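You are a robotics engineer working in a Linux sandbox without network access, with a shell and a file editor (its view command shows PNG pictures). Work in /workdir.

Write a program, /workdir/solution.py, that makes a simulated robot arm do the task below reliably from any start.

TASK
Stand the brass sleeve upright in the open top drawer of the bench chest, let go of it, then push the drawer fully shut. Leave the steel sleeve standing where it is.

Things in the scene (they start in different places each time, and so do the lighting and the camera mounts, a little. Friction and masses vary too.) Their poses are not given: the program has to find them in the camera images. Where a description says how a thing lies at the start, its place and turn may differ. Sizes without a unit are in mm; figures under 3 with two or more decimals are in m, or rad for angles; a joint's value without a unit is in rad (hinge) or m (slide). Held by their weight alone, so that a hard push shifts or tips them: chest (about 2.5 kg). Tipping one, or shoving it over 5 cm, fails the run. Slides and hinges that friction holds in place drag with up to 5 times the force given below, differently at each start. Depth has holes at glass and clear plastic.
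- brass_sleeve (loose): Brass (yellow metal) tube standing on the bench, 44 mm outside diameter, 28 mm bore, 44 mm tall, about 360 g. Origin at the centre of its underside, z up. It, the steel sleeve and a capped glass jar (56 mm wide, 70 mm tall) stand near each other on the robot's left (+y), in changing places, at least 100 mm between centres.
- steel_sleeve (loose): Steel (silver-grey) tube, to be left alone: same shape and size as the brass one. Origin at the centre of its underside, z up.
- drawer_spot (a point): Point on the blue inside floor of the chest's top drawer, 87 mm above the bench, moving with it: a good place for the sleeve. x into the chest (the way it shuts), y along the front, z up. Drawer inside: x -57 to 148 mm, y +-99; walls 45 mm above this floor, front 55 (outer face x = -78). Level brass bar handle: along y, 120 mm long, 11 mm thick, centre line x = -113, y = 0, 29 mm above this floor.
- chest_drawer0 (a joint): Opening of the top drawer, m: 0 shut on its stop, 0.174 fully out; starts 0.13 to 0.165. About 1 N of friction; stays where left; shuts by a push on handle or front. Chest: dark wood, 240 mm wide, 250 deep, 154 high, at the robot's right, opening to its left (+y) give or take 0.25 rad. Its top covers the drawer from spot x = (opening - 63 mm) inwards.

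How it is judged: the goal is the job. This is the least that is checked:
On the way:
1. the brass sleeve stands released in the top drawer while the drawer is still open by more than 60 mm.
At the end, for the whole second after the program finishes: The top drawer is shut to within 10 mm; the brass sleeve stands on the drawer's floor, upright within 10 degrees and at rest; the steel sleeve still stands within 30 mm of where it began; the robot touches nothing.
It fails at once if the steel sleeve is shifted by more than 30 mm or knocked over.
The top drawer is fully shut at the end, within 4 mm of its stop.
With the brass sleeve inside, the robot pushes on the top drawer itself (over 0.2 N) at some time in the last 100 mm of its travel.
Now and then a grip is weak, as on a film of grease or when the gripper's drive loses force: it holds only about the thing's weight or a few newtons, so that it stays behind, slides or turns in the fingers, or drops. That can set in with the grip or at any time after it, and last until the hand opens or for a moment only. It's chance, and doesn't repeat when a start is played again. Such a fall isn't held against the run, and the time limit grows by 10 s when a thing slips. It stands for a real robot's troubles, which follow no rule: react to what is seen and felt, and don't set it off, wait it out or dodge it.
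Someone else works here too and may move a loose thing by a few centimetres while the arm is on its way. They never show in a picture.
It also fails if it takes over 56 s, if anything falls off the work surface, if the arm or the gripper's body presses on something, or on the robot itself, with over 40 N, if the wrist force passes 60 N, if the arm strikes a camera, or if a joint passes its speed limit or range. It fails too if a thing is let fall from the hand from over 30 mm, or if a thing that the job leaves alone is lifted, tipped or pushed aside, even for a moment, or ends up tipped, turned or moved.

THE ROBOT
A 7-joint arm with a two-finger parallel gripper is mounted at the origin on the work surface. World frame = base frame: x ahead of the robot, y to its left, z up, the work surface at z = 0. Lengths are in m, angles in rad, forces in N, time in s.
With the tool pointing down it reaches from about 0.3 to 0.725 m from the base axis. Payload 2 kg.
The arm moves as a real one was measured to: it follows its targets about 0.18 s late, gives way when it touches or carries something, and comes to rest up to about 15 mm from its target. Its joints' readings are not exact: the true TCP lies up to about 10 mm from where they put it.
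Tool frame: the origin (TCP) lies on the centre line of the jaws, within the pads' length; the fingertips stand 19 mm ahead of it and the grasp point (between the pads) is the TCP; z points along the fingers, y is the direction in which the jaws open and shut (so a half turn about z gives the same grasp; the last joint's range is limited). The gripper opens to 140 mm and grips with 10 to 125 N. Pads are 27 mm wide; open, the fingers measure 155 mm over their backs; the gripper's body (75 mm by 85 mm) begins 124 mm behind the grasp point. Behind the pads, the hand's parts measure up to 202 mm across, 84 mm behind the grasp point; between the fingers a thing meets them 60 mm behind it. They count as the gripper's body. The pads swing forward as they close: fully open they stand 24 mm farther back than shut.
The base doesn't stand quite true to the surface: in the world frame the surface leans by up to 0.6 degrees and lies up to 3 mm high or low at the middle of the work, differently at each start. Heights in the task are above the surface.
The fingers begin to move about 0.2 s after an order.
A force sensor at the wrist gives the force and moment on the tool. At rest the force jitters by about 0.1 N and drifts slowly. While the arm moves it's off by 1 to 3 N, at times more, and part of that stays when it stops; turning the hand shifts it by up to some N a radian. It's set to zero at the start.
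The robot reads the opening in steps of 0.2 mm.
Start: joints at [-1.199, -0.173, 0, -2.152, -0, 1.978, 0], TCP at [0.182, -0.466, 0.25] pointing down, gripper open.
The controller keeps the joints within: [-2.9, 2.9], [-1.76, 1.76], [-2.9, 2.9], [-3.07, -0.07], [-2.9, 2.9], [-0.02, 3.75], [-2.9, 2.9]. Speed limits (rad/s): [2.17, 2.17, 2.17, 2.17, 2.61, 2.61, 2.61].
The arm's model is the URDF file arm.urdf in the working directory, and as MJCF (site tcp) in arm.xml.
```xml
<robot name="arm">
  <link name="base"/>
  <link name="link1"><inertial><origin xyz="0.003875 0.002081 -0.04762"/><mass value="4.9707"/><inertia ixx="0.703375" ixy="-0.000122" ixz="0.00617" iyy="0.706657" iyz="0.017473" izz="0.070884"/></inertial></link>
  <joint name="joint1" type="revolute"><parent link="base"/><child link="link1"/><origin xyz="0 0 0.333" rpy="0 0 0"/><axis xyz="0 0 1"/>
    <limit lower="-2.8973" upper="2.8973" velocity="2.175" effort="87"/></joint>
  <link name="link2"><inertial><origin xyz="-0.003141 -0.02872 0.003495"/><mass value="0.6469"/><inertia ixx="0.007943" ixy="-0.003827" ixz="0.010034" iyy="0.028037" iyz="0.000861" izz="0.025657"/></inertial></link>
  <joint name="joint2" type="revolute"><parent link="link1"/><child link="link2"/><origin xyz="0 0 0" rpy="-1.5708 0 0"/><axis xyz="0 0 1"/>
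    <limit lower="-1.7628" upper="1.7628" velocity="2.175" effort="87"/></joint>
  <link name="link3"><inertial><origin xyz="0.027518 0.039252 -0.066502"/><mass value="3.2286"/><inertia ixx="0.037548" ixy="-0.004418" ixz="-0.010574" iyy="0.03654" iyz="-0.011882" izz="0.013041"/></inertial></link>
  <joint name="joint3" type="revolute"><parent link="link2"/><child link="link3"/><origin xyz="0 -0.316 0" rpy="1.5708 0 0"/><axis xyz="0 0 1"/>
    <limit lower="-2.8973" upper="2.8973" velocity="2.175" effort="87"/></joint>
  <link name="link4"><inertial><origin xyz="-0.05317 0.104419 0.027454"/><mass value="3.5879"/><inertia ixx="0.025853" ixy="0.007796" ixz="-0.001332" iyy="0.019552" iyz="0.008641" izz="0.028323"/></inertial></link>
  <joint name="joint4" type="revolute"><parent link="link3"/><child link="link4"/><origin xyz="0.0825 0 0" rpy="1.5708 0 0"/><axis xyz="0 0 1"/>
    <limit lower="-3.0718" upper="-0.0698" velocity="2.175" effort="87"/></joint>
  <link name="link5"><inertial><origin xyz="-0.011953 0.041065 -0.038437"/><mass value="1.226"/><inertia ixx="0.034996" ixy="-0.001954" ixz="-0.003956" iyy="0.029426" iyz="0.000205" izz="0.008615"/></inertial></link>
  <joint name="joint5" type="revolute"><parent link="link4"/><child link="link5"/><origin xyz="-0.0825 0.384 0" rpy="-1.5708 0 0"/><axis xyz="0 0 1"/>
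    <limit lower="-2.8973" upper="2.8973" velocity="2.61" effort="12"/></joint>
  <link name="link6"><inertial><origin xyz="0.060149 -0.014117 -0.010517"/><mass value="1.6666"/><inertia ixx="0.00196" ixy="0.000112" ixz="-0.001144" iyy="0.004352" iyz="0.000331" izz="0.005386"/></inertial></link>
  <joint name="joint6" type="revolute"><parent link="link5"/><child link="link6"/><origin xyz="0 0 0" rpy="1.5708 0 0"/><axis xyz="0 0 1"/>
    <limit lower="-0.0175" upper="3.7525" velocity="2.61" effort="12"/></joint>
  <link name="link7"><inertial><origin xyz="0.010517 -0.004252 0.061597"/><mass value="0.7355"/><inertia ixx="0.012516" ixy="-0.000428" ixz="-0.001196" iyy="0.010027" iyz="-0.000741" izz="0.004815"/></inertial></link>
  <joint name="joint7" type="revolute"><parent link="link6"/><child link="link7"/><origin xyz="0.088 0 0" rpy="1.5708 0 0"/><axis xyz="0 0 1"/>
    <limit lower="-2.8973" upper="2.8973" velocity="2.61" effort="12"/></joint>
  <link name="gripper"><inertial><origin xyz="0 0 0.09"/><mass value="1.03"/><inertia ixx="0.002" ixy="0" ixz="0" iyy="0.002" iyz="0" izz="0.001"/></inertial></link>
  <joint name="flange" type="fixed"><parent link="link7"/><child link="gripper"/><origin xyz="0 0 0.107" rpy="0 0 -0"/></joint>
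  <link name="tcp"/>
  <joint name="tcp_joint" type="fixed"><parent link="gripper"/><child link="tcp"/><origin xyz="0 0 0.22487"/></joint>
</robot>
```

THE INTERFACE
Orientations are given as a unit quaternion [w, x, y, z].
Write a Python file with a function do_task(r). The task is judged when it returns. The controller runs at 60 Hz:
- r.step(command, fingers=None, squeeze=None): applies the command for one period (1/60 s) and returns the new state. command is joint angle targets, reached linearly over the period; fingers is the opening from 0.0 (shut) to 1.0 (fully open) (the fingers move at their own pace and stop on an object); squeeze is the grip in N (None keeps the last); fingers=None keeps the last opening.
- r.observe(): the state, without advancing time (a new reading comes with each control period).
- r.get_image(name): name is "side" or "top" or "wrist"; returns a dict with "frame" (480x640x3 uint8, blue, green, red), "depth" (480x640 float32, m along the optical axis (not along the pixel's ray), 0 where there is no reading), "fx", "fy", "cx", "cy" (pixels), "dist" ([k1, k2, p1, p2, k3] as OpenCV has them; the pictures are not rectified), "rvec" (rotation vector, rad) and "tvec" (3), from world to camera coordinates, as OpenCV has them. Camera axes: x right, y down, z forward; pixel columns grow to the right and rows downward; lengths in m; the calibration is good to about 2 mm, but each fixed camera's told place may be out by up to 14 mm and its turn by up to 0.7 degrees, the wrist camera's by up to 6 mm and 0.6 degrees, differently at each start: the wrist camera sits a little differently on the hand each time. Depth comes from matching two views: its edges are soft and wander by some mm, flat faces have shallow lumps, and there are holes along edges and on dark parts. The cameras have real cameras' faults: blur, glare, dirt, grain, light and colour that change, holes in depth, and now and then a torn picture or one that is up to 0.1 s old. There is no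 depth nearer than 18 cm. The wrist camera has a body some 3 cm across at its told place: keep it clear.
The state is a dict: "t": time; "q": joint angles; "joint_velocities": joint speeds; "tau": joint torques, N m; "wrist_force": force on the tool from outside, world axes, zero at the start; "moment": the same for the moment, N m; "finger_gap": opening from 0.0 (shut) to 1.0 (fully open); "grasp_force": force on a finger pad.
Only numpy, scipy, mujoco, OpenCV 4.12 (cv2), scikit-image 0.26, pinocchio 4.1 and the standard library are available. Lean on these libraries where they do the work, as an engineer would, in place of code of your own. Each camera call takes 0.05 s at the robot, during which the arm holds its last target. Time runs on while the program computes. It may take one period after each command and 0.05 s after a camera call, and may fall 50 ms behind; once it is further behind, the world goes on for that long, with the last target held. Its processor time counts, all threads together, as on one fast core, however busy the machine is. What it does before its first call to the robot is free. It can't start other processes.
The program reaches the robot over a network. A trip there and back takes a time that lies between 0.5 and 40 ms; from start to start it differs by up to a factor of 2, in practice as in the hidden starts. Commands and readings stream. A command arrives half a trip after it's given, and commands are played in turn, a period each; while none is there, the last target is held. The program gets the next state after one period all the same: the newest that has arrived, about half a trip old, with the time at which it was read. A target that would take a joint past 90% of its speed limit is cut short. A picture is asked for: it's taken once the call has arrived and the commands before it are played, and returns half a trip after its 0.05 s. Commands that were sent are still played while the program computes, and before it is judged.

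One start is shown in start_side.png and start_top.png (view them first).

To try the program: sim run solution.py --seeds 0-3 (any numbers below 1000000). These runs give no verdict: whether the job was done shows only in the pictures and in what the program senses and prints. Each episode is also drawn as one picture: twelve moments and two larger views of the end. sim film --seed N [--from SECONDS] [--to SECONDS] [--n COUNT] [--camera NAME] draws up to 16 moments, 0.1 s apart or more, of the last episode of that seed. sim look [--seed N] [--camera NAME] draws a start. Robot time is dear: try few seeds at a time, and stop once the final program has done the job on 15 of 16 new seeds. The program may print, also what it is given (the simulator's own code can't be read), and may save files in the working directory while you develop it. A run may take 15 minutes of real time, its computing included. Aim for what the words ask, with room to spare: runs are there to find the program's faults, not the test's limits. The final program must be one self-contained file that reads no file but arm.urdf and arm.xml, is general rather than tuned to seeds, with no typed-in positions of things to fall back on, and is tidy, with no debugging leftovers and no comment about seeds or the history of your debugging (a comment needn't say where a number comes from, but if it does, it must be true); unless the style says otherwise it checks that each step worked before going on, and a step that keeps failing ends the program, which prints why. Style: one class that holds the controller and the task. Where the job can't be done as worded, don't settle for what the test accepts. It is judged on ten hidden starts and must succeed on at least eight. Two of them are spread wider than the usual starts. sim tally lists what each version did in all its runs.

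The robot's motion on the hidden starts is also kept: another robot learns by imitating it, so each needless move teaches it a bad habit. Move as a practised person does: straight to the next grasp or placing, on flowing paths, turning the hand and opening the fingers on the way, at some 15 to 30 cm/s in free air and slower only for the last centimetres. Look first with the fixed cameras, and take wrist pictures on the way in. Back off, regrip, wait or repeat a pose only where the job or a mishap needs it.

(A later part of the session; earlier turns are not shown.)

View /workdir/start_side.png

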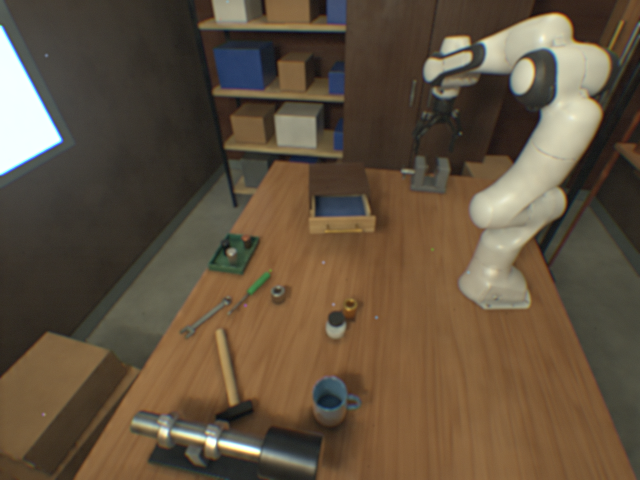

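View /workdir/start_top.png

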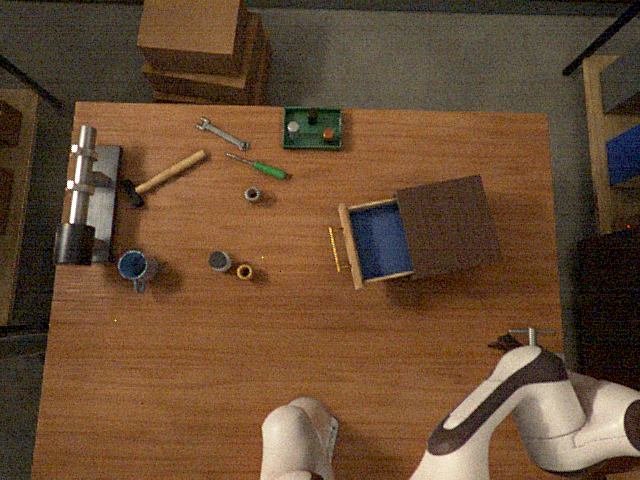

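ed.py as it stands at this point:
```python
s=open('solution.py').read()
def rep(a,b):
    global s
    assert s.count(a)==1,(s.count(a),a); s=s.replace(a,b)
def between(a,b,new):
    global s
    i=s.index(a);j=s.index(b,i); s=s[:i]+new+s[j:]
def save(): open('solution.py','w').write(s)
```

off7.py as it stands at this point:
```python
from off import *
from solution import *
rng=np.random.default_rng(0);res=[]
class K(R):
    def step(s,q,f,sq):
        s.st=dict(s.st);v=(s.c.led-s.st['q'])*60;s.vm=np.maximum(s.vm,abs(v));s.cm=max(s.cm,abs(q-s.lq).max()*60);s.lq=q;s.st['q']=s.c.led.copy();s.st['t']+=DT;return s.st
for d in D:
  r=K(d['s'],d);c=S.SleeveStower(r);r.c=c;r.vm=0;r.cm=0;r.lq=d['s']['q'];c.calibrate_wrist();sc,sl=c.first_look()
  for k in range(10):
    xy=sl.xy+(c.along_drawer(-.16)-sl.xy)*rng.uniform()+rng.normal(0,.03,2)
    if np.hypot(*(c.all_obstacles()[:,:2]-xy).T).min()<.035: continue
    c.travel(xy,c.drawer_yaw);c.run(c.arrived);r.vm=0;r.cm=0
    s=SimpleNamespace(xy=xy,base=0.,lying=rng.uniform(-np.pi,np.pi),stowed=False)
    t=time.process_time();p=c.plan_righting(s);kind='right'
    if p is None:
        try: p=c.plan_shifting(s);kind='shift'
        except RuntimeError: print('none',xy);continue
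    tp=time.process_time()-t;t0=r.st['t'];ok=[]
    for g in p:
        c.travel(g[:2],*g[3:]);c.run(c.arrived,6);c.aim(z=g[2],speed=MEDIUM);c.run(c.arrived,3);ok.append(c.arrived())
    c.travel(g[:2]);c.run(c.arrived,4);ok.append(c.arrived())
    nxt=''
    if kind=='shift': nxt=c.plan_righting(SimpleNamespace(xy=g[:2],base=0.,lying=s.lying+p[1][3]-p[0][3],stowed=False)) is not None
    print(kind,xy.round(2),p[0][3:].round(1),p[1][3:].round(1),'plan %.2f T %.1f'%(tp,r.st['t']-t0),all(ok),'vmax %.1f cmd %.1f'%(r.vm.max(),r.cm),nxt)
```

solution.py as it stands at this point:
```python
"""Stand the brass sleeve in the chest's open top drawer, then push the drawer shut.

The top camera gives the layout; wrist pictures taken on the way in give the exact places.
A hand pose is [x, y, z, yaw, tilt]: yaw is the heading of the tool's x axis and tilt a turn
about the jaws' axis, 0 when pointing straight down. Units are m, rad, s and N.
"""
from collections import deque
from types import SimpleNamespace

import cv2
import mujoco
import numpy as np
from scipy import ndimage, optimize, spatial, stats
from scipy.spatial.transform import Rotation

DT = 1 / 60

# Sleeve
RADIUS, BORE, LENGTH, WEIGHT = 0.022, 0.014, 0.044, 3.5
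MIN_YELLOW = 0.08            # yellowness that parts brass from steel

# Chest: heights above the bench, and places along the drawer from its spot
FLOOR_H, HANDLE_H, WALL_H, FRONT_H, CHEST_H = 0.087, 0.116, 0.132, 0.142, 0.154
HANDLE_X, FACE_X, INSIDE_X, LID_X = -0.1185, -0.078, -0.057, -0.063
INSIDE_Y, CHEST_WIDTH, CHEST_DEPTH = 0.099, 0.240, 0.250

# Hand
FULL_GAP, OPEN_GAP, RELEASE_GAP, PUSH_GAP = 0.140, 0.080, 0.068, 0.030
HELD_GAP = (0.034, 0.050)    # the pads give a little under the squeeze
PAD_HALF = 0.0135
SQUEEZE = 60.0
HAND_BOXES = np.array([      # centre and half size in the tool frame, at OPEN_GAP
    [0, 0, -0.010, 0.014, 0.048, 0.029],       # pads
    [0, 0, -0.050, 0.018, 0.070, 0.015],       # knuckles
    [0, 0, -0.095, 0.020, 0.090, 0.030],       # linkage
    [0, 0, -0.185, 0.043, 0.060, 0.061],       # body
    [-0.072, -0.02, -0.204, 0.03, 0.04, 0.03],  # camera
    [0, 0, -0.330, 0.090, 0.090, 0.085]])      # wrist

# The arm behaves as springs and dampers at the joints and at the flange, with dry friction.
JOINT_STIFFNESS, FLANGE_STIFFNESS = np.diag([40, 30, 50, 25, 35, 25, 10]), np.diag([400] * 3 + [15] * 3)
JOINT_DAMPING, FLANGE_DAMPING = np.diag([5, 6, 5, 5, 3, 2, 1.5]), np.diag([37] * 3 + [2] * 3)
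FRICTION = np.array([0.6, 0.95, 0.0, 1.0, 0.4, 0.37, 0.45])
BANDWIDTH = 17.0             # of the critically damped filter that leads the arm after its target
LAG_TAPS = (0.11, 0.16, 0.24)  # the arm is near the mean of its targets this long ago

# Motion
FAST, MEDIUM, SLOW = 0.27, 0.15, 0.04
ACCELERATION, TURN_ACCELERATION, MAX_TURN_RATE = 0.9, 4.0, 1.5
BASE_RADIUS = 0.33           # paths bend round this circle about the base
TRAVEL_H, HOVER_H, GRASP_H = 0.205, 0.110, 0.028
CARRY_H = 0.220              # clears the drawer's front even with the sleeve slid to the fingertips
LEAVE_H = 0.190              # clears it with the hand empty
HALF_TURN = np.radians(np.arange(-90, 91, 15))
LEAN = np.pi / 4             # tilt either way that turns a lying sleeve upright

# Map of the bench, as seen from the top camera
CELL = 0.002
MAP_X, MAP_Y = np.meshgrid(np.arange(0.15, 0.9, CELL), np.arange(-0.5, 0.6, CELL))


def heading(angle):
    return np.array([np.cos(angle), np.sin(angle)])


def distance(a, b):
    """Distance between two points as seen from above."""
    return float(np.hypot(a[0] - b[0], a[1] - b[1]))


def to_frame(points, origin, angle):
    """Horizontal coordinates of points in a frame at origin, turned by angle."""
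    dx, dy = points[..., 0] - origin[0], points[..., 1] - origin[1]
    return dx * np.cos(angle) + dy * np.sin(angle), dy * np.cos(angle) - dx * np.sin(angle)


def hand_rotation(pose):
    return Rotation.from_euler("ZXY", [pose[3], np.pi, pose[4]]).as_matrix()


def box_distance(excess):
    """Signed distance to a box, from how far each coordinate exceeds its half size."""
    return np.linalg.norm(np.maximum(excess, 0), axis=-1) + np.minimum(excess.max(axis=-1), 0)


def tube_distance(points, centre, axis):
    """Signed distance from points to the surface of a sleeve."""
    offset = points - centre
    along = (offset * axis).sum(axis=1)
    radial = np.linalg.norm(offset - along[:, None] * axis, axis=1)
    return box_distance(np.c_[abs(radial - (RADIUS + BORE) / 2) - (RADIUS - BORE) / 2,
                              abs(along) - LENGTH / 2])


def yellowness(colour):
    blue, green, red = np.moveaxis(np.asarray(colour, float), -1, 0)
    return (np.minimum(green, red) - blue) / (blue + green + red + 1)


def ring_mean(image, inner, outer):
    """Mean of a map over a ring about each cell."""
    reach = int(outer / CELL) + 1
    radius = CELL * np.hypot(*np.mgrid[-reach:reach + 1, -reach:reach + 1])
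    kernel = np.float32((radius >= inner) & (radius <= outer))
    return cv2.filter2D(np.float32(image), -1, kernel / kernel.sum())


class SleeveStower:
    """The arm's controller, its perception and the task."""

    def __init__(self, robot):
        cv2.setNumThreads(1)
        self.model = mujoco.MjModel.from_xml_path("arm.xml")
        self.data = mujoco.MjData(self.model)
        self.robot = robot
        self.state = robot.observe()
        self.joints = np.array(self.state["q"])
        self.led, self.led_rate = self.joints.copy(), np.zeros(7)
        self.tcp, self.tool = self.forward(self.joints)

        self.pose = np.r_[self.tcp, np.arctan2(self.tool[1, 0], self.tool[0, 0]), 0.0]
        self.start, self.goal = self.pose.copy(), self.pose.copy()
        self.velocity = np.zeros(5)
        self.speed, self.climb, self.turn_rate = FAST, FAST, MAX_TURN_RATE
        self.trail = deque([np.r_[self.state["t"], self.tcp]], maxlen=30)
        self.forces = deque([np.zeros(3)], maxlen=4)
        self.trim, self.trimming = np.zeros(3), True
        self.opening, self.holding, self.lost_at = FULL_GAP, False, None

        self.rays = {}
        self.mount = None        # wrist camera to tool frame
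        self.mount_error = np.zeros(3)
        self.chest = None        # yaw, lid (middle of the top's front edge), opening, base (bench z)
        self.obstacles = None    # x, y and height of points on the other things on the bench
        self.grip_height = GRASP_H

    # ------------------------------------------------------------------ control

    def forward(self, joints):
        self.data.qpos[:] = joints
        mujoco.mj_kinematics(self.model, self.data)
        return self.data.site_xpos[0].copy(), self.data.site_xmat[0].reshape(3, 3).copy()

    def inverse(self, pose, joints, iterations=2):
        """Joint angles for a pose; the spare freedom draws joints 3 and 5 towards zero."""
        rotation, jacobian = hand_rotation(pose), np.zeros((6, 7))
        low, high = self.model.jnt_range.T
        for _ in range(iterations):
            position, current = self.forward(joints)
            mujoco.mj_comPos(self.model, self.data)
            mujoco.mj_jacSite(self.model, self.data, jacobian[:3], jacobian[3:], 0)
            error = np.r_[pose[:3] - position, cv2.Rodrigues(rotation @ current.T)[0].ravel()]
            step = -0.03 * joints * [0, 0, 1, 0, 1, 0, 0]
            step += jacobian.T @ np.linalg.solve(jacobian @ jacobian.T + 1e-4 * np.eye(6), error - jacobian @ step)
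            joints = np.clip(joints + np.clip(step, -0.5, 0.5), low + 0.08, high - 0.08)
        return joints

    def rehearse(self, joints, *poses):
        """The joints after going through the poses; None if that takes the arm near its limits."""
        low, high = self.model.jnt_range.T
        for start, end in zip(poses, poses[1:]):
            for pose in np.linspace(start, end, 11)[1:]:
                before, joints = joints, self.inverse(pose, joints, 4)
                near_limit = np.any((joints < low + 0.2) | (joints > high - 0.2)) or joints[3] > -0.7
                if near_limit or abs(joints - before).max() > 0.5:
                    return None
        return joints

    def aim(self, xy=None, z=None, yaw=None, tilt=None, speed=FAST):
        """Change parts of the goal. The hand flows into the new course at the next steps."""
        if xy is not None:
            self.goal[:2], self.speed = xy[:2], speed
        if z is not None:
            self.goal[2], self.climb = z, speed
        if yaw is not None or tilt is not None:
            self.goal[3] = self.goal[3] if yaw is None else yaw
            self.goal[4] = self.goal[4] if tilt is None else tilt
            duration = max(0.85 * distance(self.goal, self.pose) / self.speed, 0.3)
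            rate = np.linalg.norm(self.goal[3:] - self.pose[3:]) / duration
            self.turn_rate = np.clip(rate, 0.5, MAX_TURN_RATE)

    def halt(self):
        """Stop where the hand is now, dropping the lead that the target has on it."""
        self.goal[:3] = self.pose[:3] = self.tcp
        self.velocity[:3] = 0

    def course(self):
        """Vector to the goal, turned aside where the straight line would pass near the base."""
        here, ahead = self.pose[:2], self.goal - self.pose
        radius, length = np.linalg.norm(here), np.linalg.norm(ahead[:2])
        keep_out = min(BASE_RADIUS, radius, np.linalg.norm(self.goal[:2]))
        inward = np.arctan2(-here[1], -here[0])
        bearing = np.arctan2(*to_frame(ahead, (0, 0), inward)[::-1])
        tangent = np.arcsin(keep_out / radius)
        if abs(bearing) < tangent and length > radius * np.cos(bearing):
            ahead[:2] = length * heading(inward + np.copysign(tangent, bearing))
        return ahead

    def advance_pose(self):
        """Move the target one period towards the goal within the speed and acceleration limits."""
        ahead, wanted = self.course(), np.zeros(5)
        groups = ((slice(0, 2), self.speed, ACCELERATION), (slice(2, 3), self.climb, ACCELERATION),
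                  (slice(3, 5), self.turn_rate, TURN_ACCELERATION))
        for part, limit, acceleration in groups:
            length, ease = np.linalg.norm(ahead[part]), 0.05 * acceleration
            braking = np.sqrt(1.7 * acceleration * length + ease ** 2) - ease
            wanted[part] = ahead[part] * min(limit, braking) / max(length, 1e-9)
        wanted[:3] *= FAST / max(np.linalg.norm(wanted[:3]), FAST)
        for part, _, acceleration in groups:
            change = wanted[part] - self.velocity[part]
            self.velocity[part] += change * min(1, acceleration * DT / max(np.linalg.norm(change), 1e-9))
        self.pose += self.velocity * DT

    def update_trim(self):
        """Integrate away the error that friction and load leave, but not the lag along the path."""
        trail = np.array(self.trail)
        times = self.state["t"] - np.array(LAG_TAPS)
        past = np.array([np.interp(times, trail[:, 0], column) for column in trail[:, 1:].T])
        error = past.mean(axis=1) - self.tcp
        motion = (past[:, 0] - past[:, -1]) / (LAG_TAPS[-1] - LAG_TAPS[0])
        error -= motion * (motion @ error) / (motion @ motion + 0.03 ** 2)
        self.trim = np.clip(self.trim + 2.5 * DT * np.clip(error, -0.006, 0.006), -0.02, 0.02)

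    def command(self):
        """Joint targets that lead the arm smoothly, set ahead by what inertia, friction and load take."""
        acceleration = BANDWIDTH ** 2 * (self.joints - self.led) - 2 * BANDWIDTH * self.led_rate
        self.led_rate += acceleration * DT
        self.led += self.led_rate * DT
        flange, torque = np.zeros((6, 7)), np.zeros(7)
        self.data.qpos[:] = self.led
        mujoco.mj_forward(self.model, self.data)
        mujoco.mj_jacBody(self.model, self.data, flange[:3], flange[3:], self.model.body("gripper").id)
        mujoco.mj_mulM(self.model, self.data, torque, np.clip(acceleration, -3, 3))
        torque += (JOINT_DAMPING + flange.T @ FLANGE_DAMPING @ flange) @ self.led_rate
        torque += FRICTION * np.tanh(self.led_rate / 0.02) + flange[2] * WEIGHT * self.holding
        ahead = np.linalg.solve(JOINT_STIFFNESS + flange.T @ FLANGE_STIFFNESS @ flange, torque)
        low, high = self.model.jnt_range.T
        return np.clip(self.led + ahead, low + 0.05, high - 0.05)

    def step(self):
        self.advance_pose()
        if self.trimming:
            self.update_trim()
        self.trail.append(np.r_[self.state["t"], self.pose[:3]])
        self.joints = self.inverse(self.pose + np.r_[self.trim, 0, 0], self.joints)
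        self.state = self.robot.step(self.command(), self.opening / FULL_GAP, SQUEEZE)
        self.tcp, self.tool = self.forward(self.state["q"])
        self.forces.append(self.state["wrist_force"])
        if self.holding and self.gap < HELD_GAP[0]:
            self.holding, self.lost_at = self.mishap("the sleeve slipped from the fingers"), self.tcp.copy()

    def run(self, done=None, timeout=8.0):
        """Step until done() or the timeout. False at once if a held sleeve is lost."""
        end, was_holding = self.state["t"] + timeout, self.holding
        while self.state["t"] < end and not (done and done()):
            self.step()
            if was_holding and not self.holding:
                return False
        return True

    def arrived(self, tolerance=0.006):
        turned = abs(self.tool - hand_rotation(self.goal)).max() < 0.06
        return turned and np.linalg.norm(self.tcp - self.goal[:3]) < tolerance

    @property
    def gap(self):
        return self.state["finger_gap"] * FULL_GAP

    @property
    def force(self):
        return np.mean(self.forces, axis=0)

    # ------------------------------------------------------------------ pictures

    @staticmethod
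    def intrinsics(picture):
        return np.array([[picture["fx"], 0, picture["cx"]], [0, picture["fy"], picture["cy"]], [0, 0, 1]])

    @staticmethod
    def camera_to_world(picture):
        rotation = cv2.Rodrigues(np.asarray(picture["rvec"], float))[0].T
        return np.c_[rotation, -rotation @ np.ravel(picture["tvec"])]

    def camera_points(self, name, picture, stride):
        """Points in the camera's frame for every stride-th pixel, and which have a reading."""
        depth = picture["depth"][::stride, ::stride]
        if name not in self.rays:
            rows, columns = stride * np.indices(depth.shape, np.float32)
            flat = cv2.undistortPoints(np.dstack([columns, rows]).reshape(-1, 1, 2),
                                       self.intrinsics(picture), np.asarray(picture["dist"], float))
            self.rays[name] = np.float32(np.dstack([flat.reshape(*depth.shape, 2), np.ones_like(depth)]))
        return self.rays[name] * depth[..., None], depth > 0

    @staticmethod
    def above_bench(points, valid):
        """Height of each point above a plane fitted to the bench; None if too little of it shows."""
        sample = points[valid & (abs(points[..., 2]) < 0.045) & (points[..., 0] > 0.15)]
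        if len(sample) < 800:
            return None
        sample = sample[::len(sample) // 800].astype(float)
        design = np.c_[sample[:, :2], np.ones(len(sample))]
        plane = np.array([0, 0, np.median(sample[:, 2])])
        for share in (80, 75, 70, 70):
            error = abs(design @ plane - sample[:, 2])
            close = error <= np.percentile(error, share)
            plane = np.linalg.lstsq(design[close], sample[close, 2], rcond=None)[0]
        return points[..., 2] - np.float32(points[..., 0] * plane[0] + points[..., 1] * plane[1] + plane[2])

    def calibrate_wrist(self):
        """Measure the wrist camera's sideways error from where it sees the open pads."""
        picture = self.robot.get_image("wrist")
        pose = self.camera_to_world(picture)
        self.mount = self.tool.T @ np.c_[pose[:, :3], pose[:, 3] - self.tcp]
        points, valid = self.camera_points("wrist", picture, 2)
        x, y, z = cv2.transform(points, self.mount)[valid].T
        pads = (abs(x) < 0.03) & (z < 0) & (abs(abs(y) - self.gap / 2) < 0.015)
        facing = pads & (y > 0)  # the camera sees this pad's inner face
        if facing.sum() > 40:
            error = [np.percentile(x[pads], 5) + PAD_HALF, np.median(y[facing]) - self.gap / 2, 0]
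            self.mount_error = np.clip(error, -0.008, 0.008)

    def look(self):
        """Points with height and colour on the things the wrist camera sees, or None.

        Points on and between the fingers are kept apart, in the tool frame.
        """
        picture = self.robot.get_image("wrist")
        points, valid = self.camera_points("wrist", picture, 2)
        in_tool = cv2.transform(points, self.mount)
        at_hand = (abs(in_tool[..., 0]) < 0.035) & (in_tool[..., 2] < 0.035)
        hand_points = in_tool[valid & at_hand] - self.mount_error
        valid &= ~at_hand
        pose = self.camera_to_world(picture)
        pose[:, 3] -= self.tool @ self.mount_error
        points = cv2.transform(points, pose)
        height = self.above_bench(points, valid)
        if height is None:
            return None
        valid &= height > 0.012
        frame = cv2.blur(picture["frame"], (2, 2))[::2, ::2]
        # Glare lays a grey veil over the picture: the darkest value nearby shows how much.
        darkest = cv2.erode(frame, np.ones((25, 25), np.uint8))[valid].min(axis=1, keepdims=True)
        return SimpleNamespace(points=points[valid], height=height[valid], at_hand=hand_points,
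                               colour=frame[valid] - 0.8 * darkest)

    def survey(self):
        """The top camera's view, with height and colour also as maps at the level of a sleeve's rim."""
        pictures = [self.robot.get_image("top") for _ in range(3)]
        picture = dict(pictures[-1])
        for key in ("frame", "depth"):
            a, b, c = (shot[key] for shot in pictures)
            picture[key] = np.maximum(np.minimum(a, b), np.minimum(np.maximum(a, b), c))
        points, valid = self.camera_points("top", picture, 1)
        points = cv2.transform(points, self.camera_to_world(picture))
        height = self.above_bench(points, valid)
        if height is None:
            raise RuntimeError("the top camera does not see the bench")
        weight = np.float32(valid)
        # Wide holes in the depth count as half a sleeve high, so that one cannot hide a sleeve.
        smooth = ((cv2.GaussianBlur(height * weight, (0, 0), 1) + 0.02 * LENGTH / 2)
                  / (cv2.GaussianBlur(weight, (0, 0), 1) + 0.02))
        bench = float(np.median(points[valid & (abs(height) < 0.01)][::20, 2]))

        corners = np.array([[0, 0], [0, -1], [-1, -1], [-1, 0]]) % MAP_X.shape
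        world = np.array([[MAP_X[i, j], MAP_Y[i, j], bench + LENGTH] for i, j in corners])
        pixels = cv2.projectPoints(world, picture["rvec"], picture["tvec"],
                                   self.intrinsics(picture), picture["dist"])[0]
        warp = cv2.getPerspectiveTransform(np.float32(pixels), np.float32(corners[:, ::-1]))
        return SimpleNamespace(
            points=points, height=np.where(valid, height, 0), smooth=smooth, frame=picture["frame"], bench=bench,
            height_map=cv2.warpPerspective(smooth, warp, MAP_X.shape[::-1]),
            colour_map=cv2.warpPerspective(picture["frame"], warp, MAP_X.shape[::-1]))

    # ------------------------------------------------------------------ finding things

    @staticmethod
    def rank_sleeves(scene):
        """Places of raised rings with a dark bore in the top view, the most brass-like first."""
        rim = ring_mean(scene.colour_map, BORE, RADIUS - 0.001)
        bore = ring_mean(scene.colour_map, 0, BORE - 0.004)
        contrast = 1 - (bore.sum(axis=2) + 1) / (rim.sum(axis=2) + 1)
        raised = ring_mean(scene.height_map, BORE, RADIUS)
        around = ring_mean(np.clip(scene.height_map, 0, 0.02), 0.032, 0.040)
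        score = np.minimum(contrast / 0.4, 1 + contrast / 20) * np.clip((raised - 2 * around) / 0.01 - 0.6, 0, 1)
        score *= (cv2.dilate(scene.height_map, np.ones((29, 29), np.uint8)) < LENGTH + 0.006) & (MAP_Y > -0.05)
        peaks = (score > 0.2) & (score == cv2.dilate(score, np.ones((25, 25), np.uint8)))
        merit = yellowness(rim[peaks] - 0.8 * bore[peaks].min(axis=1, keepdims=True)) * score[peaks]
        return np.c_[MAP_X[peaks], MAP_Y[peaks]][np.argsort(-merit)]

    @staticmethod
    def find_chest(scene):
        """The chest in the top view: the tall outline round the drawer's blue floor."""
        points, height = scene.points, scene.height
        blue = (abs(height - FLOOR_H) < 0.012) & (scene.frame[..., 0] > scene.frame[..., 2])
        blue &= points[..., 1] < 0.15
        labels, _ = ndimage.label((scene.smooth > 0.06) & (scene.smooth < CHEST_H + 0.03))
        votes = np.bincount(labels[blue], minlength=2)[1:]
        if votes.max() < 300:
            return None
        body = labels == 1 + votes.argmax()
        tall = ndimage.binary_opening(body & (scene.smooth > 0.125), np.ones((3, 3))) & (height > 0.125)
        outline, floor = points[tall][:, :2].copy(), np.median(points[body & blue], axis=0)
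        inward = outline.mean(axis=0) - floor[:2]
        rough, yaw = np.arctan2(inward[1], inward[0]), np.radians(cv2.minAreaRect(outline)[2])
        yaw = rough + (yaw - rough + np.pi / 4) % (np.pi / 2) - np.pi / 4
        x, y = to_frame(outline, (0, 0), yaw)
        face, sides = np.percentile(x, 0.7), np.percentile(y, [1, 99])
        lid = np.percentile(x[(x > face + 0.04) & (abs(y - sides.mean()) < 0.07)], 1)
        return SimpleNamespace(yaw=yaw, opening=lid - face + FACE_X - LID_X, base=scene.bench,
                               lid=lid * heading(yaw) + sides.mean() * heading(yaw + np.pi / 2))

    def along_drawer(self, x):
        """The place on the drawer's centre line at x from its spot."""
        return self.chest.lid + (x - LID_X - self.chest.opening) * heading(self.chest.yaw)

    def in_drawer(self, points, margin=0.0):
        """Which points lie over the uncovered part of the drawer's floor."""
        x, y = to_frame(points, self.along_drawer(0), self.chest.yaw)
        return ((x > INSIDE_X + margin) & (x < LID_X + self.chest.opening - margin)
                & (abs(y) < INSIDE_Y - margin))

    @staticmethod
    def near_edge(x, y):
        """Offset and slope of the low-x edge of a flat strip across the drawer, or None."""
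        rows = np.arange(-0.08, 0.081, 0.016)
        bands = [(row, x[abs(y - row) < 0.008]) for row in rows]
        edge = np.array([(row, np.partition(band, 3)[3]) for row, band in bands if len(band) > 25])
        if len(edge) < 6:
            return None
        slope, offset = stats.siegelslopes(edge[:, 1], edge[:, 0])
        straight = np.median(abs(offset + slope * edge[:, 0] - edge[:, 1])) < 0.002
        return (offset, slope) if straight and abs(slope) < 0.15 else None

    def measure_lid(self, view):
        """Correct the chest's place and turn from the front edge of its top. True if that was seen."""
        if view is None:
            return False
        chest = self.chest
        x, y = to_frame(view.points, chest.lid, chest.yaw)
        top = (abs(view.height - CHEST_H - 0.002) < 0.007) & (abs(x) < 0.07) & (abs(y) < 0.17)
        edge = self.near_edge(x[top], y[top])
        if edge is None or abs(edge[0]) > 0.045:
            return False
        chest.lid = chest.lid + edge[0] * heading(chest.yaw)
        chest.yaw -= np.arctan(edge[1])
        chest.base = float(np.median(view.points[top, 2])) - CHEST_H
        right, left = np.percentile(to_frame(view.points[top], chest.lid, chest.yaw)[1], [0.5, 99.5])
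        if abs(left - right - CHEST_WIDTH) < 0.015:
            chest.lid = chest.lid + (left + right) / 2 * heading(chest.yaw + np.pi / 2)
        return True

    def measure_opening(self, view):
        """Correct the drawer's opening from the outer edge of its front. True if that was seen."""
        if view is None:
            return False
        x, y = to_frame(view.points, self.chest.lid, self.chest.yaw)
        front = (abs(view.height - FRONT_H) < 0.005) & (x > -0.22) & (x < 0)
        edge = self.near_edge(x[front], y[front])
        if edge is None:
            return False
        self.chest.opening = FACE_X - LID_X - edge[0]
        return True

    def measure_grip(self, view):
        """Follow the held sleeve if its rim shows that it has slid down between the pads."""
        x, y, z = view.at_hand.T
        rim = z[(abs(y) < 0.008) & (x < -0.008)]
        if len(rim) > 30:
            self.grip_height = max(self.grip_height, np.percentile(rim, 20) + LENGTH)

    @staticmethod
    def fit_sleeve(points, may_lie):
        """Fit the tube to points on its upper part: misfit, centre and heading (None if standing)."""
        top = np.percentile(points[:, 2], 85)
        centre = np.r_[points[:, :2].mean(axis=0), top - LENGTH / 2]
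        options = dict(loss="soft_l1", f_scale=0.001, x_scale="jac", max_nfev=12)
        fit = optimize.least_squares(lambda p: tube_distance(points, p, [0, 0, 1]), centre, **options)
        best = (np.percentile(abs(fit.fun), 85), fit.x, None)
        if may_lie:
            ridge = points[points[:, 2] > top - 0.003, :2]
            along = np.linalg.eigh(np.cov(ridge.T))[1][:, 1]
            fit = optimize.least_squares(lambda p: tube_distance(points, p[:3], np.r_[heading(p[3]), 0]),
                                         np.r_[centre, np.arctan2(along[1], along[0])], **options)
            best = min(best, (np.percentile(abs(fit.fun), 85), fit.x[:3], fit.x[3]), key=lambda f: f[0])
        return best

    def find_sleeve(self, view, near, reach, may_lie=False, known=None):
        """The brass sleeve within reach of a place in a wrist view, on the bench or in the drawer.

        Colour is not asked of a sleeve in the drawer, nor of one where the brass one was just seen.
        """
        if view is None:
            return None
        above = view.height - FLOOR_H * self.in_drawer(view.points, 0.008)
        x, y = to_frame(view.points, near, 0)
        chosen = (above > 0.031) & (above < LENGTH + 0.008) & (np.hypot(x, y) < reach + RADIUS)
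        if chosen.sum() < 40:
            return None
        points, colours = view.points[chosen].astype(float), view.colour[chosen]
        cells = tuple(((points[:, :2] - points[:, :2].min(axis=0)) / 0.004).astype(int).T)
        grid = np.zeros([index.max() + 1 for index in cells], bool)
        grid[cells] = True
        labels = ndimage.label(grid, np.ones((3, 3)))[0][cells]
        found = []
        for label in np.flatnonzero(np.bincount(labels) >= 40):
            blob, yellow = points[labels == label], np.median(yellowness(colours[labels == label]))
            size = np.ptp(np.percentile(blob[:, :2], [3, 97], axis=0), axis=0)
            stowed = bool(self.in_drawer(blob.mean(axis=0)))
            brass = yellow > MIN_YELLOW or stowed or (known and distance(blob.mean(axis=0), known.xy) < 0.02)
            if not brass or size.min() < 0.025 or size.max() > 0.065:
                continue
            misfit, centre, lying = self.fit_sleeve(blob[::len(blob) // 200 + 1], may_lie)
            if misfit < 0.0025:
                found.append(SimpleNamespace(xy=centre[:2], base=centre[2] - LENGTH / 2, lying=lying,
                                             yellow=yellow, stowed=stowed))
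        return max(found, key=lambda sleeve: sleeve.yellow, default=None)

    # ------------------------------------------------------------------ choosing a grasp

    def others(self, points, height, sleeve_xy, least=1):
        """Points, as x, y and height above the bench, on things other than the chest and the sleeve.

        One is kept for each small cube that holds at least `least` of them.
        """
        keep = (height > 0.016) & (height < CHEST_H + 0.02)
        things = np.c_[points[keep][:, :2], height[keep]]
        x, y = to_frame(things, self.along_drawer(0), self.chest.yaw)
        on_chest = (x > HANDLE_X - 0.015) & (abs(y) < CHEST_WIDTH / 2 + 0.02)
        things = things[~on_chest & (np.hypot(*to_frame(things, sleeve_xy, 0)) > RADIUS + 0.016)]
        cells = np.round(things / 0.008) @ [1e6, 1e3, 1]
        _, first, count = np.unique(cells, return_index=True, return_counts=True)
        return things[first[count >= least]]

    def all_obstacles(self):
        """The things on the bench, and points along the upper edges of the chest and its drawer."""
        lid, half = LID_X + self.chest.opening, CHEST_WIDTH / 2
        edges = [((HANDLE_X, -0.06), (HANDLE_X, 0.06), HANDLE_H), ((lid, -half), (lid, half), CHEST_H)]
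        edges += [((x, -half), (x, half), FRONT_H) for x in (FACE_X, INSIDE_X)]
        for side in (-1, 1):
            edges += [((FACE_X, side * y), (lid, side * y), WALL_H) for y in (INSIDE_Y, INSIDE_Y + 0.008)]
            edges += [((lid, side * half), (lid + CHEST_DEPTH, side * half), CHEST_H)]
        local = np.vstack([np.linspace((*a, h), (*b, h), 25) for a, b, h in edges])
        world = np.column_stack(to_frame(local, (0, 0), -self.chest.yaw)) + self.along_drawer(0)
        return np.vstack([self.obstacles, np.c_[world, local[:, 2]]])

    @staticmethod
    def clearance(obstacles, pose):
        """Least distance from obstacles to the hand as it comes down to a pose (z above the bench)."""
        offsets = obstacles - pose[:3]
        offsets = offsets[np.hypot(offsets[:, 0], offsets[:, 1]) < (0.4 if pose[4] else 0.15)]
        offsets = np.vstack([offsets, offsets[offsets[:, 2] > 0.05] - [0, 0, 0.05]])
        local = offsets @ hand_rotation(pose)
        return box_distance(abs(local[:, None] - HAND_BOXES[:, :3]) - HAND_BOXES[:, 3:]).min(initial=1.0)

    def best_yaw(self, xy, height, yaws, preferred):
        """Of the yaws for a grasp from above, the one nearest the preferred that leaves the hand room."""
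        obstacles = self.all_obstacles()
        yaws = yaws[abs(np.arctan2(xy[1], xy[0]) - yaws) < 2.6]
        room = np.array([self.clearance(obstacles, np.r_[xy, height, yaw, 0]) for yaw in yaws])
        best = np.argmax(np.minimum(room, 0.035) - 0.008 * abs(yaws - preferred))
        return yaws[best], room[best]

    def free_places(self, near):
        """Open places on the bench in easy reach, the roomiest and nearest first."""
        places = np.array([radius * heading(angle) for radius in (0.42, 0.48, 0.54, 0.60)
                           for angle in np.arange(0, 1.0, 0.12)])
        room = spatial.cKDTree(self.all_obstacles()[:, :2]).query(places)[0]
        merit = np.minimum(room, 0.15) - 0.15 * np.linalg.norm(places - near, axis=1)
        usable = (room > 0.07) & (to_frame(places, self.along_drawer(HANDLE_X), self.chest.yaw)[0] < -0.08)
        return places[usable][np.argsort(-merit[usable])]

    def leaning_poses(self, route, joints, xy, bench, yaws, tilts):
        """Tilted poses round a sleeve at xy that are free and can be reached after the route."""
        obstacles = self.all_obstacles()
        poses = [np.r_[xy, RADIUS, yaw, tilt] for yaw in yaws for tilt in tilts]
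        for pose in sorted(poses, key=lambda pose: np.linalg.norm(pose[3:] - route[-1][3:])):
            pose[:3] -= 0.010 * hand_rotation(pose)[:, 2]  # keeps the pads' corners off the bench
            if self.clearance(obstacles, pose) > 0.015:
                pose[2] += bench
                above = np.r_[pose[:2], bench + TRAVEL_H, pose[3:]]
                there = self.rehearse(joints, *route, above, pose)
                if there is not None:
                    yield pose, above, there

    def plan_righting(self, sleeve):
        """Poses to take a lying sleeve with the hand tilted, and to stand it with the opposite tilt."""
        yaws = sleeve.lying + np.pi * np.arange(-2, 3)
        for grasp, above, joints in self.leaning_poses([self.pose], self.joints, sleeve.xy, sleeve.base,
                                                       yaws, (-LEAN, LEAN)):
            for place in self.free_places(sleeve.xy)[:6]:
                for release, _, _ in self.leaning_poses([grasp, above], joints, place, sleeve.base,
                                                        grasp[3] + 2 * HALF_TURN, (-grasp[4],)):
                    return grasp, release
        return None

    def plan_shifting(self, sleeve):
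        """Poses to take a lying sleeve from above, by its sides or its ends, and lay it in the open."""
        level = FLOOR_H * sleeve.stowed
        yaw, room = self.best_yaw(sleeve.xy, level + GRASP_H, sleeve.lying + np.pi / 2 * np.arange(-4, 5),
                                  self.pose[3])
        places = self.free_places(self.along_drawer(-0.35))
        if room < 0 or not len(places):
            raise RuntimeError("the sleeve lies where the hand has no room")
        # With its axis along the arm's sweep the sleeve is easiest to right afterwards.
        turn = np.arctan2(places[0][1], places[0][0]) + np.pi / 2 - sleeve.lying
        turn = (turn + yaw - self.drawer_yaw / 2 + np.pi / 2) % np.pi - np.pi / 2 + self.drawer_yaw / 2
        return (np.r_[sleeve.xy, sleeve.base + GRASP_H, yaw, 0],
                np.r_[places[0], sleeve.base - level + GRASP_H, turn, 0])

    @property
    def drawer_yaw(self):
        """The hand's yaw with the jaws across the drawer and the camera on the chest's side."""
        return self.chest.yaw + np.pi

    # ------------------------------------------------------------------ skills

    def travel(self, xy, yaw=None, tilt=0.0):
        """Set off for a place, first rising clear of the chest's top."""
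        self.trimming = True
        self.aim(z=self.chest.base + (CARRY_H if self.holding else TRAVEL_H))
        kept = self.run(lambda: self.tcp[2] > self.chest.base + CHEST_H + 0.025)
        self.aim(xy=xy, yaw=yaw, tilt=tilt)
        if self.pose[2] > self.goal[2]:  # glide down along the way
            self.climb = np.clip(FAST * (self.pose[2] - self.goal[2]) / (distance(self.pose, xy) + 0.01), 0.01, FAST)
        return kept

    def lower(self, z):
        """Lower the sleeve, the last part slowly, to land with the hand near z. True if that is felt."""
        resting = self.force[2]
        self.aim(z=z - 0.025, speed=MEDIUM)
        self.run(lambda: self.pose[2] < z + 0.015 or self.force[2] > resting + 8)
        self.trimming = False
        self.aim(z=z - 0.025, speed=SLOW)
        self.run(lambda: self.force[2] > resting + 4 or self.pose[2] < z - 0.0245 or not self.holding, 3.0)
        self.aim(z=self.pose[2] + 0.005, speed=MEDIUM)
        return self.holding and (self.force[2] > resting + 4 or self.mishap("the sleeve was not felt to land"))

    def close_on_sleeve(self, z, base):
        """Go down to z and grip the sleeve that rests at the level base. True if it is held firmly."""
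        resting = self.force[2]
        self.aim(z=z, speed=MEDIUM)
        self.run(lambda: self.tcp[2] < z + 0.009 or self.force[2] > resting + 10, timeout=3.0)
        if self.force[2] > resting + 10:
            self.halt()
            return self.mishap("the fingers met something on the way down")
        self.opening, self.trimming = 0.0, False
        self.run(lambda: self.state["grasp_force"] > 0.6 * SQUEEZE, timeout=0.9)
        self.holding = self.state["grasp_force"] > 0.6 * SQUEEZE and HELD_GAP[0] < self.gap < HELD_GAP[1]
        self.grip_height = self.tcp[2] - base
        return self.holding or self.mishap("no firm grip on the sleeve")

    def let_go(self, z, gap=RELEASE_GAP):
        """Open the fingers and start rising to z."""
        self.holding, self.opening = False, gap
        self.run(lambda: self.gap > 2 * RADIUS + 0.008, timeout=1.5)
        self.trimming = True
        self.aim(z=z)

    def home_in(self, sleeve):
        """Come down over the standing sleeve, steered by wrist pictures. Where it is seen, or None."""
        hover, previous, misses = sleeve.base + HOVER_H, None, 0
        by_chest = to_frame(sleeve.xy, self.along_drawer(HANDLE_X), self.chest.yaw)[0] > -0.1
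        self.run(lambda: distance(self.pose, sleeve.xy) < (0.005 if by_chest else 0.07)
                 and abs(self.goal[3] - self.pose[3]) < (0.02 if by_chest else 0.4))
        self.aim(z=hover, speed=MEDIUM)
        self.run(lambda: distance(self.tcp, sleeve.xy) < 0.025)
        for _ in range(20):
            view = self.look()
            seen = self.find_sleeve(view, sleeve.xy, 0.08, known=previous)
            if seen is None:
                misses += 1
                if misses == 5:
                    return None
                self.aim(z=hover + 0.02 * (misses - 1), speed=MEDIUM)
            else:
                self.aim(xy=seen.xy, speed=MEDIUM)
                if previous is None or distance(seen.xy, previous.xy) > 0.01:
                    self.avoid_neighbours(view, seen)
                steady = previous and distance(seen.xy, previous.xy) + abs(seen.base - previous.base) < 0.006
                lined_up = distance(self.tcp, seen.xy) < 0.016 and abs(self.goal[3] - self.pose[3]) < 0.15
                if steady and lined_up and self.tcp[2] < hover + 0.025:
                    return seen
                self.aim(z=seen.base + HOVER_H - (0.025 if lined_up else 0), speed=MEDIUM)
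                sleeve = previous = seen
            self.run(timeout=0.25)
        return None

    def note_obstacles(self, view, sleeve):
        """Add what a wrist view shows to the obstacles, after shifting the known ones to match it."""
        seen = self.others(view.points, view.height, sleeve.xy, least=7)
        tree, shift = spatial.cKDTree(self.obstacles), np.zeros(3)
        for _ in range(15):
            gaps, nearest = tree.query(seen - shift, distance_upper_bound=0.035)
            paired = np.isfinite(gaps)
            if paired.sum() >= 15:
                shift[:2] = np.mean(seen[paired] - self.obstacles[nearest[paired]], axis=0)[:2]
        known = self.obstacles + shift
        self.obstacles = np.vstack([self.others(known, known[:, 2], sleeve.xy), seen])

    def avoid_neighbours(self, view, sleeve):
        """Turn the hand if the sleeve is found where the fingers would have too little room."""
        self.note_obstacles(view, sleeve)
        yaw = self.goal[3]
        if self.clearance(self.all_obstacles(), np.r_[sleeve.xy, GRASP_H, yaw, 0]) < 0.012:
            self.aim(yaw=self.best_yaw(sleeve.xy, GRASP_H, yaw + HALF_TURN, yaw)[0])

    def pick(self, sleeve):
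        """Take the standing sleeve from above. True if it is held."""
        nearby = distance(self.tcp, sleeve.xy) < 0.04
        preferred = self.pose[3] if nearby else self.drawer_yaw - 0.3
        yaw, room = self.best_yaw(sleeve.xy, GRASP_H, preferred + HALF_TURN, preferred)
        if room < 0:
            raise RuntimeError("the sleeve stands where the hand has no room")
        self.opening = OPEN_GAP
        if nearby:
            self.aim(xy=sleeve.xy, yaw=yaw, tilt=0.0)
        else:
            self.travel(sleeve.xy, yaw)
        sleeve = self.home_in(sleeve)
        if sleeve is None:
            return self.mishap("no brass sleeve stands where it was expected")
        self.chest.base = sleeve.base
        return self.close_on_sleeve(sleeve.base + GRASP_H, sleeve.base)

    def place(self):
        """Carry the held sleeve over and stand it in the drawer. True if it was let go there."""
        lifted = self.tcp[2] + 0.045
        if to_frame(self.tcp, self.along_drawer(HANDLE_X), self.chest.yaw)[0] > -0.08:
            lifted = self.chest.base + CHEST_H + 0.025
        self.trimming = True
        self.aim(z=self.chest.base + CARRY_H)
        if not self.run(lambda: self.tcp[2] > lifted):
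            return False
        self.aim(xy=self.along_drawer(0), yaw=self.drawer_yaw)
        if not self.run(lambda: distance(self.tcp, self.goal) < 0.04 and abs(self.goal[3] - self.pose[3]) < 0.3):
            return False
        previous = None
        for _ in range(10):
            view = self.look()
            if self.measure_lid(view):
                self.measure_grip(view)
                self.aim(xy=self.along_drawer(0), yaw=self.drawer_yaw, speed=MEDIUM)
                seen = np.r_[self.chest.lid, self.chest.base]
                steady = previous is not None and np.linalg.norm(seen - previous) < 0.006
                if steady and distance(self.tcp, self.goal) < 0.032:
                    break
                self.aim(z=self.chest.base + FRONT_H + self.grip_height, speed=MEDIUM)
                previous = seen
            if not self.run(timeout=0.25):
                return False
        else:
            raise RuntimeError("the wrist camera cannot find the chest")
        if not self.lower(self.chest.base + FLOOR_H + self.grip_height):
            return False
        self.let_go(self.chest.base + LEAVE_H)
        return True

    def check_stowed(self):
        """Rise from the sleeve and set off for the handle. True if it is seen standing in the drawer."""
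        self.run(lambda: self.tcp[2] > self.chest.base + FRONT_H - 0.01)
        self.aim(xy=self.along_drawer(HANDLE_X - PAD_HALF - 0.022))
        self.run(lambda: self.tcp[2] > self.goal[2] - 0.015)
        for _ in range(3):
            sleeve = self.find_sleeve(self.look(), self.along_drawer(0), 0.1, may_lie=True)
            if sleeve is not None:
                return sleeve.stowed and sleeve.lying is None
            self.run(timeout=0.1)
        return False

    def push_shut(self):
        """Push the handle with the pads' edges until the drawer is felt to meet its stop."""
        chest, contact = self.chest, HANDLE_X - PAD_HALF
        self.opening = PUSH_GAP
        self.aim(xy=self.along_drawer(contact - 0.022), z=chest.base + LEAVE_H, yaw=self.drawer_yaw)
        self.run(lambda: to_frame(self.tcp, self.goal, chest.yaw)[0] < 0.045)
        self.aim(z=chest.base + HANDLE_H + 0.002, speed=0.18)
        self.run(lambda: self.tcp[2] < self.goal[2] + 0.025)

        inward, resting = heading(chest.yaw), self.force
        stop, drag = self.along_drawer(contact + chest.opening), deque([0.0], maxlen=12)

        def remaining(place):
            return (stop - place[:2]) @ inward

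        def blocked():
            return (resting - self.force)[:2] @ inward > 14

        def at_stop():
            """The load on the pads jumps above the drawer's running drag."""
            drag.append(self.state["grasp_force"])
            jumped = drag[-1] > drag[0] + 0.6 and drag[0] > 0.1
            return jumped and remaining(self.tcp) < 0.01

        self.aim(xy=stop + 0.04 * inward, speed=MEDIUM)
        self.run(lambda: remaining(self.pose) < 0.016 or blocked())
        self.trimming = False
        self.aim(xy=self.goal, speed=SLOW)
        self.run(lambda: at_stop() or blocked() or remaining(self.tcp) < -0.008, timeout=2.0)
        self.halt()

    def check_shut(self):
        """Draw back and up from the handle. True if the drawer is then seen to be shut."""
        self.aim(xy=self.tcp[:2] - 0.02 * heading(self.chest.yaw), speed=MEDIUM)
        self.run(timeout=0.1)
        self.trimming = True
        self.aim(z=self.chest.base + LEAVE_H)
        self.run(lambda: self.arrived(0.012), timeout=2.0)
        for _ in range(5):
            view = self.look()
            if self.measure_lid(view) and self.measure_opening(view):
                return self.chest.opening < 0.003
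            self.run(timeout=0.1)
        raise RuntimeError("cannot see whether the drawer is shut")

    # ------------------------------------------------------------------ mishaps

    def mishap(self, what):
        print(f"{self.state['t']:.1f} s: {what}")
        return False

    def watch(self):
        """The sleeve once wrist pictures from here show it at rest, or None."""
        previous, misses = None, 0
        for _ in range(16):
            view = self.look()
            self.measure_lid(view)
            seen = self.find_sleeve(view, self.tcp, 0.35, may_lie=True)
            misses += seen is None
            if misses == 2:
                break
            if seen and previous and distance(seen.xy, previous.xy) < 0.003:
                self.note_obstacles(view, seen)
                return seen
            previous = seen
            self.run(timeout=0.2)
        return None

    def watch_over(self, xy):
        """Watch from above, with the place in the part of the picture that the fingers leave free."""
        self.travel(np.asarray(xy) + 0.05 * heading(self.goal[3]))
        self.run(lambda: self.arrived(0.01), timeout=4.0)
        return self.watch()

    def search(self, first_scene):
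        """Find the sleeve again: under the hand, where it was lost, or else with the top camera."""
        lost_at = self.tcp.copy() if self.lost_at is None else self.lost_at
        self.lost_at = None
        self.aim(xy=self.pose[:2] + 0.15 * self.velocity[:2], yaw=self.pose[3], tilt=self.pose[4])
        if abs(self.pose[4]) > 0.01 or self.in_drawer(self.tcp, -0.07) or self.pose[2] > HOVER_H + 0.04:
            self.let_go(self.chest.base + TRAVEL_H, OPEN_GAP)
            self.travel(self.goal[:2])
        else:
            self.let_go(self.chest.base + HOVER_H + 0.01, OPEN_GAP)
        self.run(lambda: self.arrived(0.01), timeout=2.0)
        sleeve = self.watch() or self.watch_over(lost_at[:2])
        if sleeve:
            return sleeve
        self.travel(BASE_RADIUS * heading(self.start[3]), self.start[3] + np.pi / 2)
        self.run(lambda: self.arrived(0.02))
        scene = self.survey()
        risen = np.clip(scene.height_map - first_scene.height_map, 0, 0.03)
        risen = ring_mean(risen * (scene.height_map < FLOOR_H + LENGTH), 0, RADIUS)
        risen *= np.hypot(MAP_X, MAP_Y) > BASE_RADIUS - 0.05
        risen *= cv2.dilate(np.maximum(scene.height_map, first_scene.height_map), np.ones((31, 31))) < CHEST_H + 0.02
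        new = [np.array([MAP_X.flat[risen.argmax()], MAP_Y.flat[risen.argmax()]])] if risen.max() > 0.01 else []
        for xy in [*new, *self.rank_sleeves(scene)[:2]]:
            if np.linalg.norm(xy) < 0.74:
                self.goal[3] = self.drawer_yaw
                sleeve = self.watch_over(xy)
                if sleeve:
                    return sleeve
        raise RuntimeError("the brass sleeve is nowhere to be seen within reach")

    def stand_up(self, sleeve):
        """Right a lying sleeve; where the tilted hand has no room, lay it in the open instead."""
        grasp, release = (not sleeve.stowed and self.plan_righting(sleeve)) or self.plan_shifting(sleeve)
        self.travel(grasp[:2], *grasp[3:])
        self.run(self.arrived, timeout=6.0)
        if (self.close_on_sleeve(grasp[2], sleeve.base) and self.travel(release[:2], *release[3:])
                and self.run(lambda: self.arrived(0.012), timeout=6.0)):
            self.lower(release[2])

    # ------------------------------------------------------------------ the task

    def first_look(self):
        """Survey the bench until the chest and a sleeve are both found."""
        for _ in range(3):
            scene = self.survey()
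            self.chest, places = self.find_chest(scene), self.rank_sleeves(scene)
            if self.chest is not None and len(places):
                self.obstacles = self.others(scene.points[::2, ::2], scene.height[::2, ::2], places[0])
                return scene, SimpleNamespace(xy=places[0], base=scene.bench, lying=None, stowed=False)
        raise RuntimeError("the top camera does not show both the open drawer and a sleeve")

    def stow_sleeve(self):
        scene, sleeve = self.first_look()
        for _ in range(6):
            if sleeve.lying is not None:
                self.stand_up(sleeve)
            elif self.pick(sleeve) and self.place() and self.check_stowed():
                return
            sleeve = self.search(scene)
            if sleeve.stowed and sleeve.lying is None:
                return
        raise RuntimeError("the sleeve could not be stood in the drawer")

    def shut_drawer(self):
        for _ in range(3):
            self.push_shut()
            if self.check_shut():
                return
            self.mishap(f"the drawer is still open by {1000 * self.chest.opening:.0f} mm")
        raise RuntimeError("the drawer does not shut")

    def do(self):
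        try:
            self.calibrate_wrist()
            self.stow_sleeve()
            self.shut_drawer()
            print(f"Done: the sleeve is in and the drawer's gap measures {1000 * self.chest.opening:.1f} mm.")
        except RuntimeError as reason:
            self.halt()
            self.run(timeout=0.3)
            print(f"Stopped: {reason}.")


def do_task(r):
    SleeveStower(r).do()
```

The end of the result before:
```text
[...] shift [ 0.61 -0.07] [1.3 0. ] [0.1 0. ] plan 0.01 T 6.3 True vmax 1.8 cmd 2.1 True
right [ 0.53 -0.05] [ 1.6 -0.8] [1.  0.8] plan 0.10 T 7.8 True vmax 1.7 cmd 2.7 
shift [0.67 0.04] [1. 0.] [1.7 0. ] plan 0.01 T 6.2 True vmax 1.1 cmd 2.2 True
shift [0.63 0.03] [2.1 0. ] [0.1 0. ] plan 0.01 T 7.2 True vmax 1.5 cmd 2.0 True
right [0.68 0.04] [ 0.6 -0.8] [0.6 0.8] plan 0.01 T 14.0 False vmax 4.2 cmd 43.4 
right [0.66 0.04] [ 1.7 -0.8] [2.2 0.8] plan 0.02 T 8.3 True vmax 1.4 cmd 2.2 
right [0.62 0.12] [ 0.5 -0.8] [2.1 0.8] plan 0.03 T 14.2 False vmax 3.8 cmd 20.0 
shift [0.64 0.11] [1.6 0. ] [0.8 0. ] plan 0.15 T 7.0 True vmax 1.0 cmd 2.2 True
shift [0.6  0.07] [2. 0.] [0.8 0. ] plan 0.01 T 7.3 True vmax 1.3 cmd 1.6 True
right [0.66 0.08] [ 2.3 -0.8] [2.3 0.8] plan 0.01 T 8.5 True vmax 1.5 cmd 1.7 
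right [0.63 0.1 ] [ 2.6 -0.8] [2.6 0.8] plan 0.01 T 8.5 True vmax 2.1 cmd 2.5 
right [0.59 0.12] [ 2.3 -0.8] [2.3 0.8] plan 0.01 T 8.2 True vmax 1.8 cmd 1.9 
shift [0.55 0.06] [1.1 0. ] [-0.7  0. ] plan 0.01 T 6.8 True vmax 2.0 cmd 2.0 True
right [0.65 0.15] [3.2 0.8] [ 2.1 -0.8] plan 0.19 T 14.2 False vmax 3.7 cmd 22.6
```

```bash
cd /workdir; python3 - <<'E'
from ed import *
rep("step = -0.03 * joints *","step = -0.02 * joints *")
rep('''"""The joints after going through the poses; None if that takes the arm near its limits."""''','''"""The joints after going through the poses; None if that nears a limit or a singularity."""''')
rep("""self.inverse(pose, joints, 4)
                near_limit = np.any((joints < low + 0.2) | (joints > high - 0.2)) or joints[3] > -0.7
                if near_limit or abs(joints - before).max() > 0.5:
""","""self.inverse(pose, joints, 6)
                near_limit = np.any((joints < low + 0.2) | (joints > high - 0.2))
                awkward = joints[3] > -0.8 or abs(joints[4]) > 1.5 or joints[5] > 3.3
                if near_limit or awkward or abs(joints - before).max() > 0.4:
""")
rep("""        self.advance_pose()
        if self.trimming:
            self.update_trim()
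        self.trail.append(np.r_[self.state["t"], self.pose[:3]])
        self.joints = self.inverse(self.pose + np.r_[self.trim, 0, 0], self.joints)
""","""        self.advance_pose()
        if self.trimming:
            self.update_trim()
        change = self.inverse(self.pose + np.r_[self.trim, 0, 0], self.joints) - self.joints
        share = min(1, MAX_JOINT_RATE * DT / max(abs(change).max(), 1e-9))
        self.joints = self.joints + share * change
        self.pose -= (1 - share) * self.velocity * DT
        self.trail.append(np.r_[self.state["t"], self.pose[:3]])
""")
rep("ACCELERATION, TURN_ACCELERATION, MAX_TURN_RATE = 0.9, 4.0, 1.5","ACCELERATION, TURN_ACCELERATION, MAX_TURN_RATE, MAX_JOINT_RATE = 0.9, 4.0, 1.4, 1.5")
rep("""                for release, _, _ in self.leaning_poses([grasp, above], joints, place, sleeve.base,
                                                        grasp[3] + 2 * HALF_TURN, (-grasp[4],)):
                    return grasp, release
""","""                for release, over, there in self.leaning_poses([grasp, above], joints, place, sleeve.base,
                                                               grasp[3] + 2 * HALF_TURN, (-grasp[4],)):
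                    if self.rehearse(there, release, over, np.r_[over[:4], 0]) is not None:
                        return grasp, release
""")
save()
E
sed -i 's/range(10)/range(25)/' off7.py; python3 off7.py > o7.txt; grep -c right o7.txt; grep -c shift o7.txt; grep -E "False|none" o7.txt; awk '{for(i=1;i<NF;i++){if($i=="plan"&&$(i+1)>p)p=$(i+1); if($i=="cmd"&&$(i+1)>c)c=$(i+1); if($i=="T"&&$(i+1)>t)t=$(i+1)}}END{print p,c,t}' o7.txt
```

```text
59
74
none [ 0.3491 -0.007 ]
right [0.67 0.02] [-0.7 -0.8] [-2.2  0.8] plan 0.17 T 14.9 False vmax 1.5 cmd 5.9 
0.26 5.9 14.9
```

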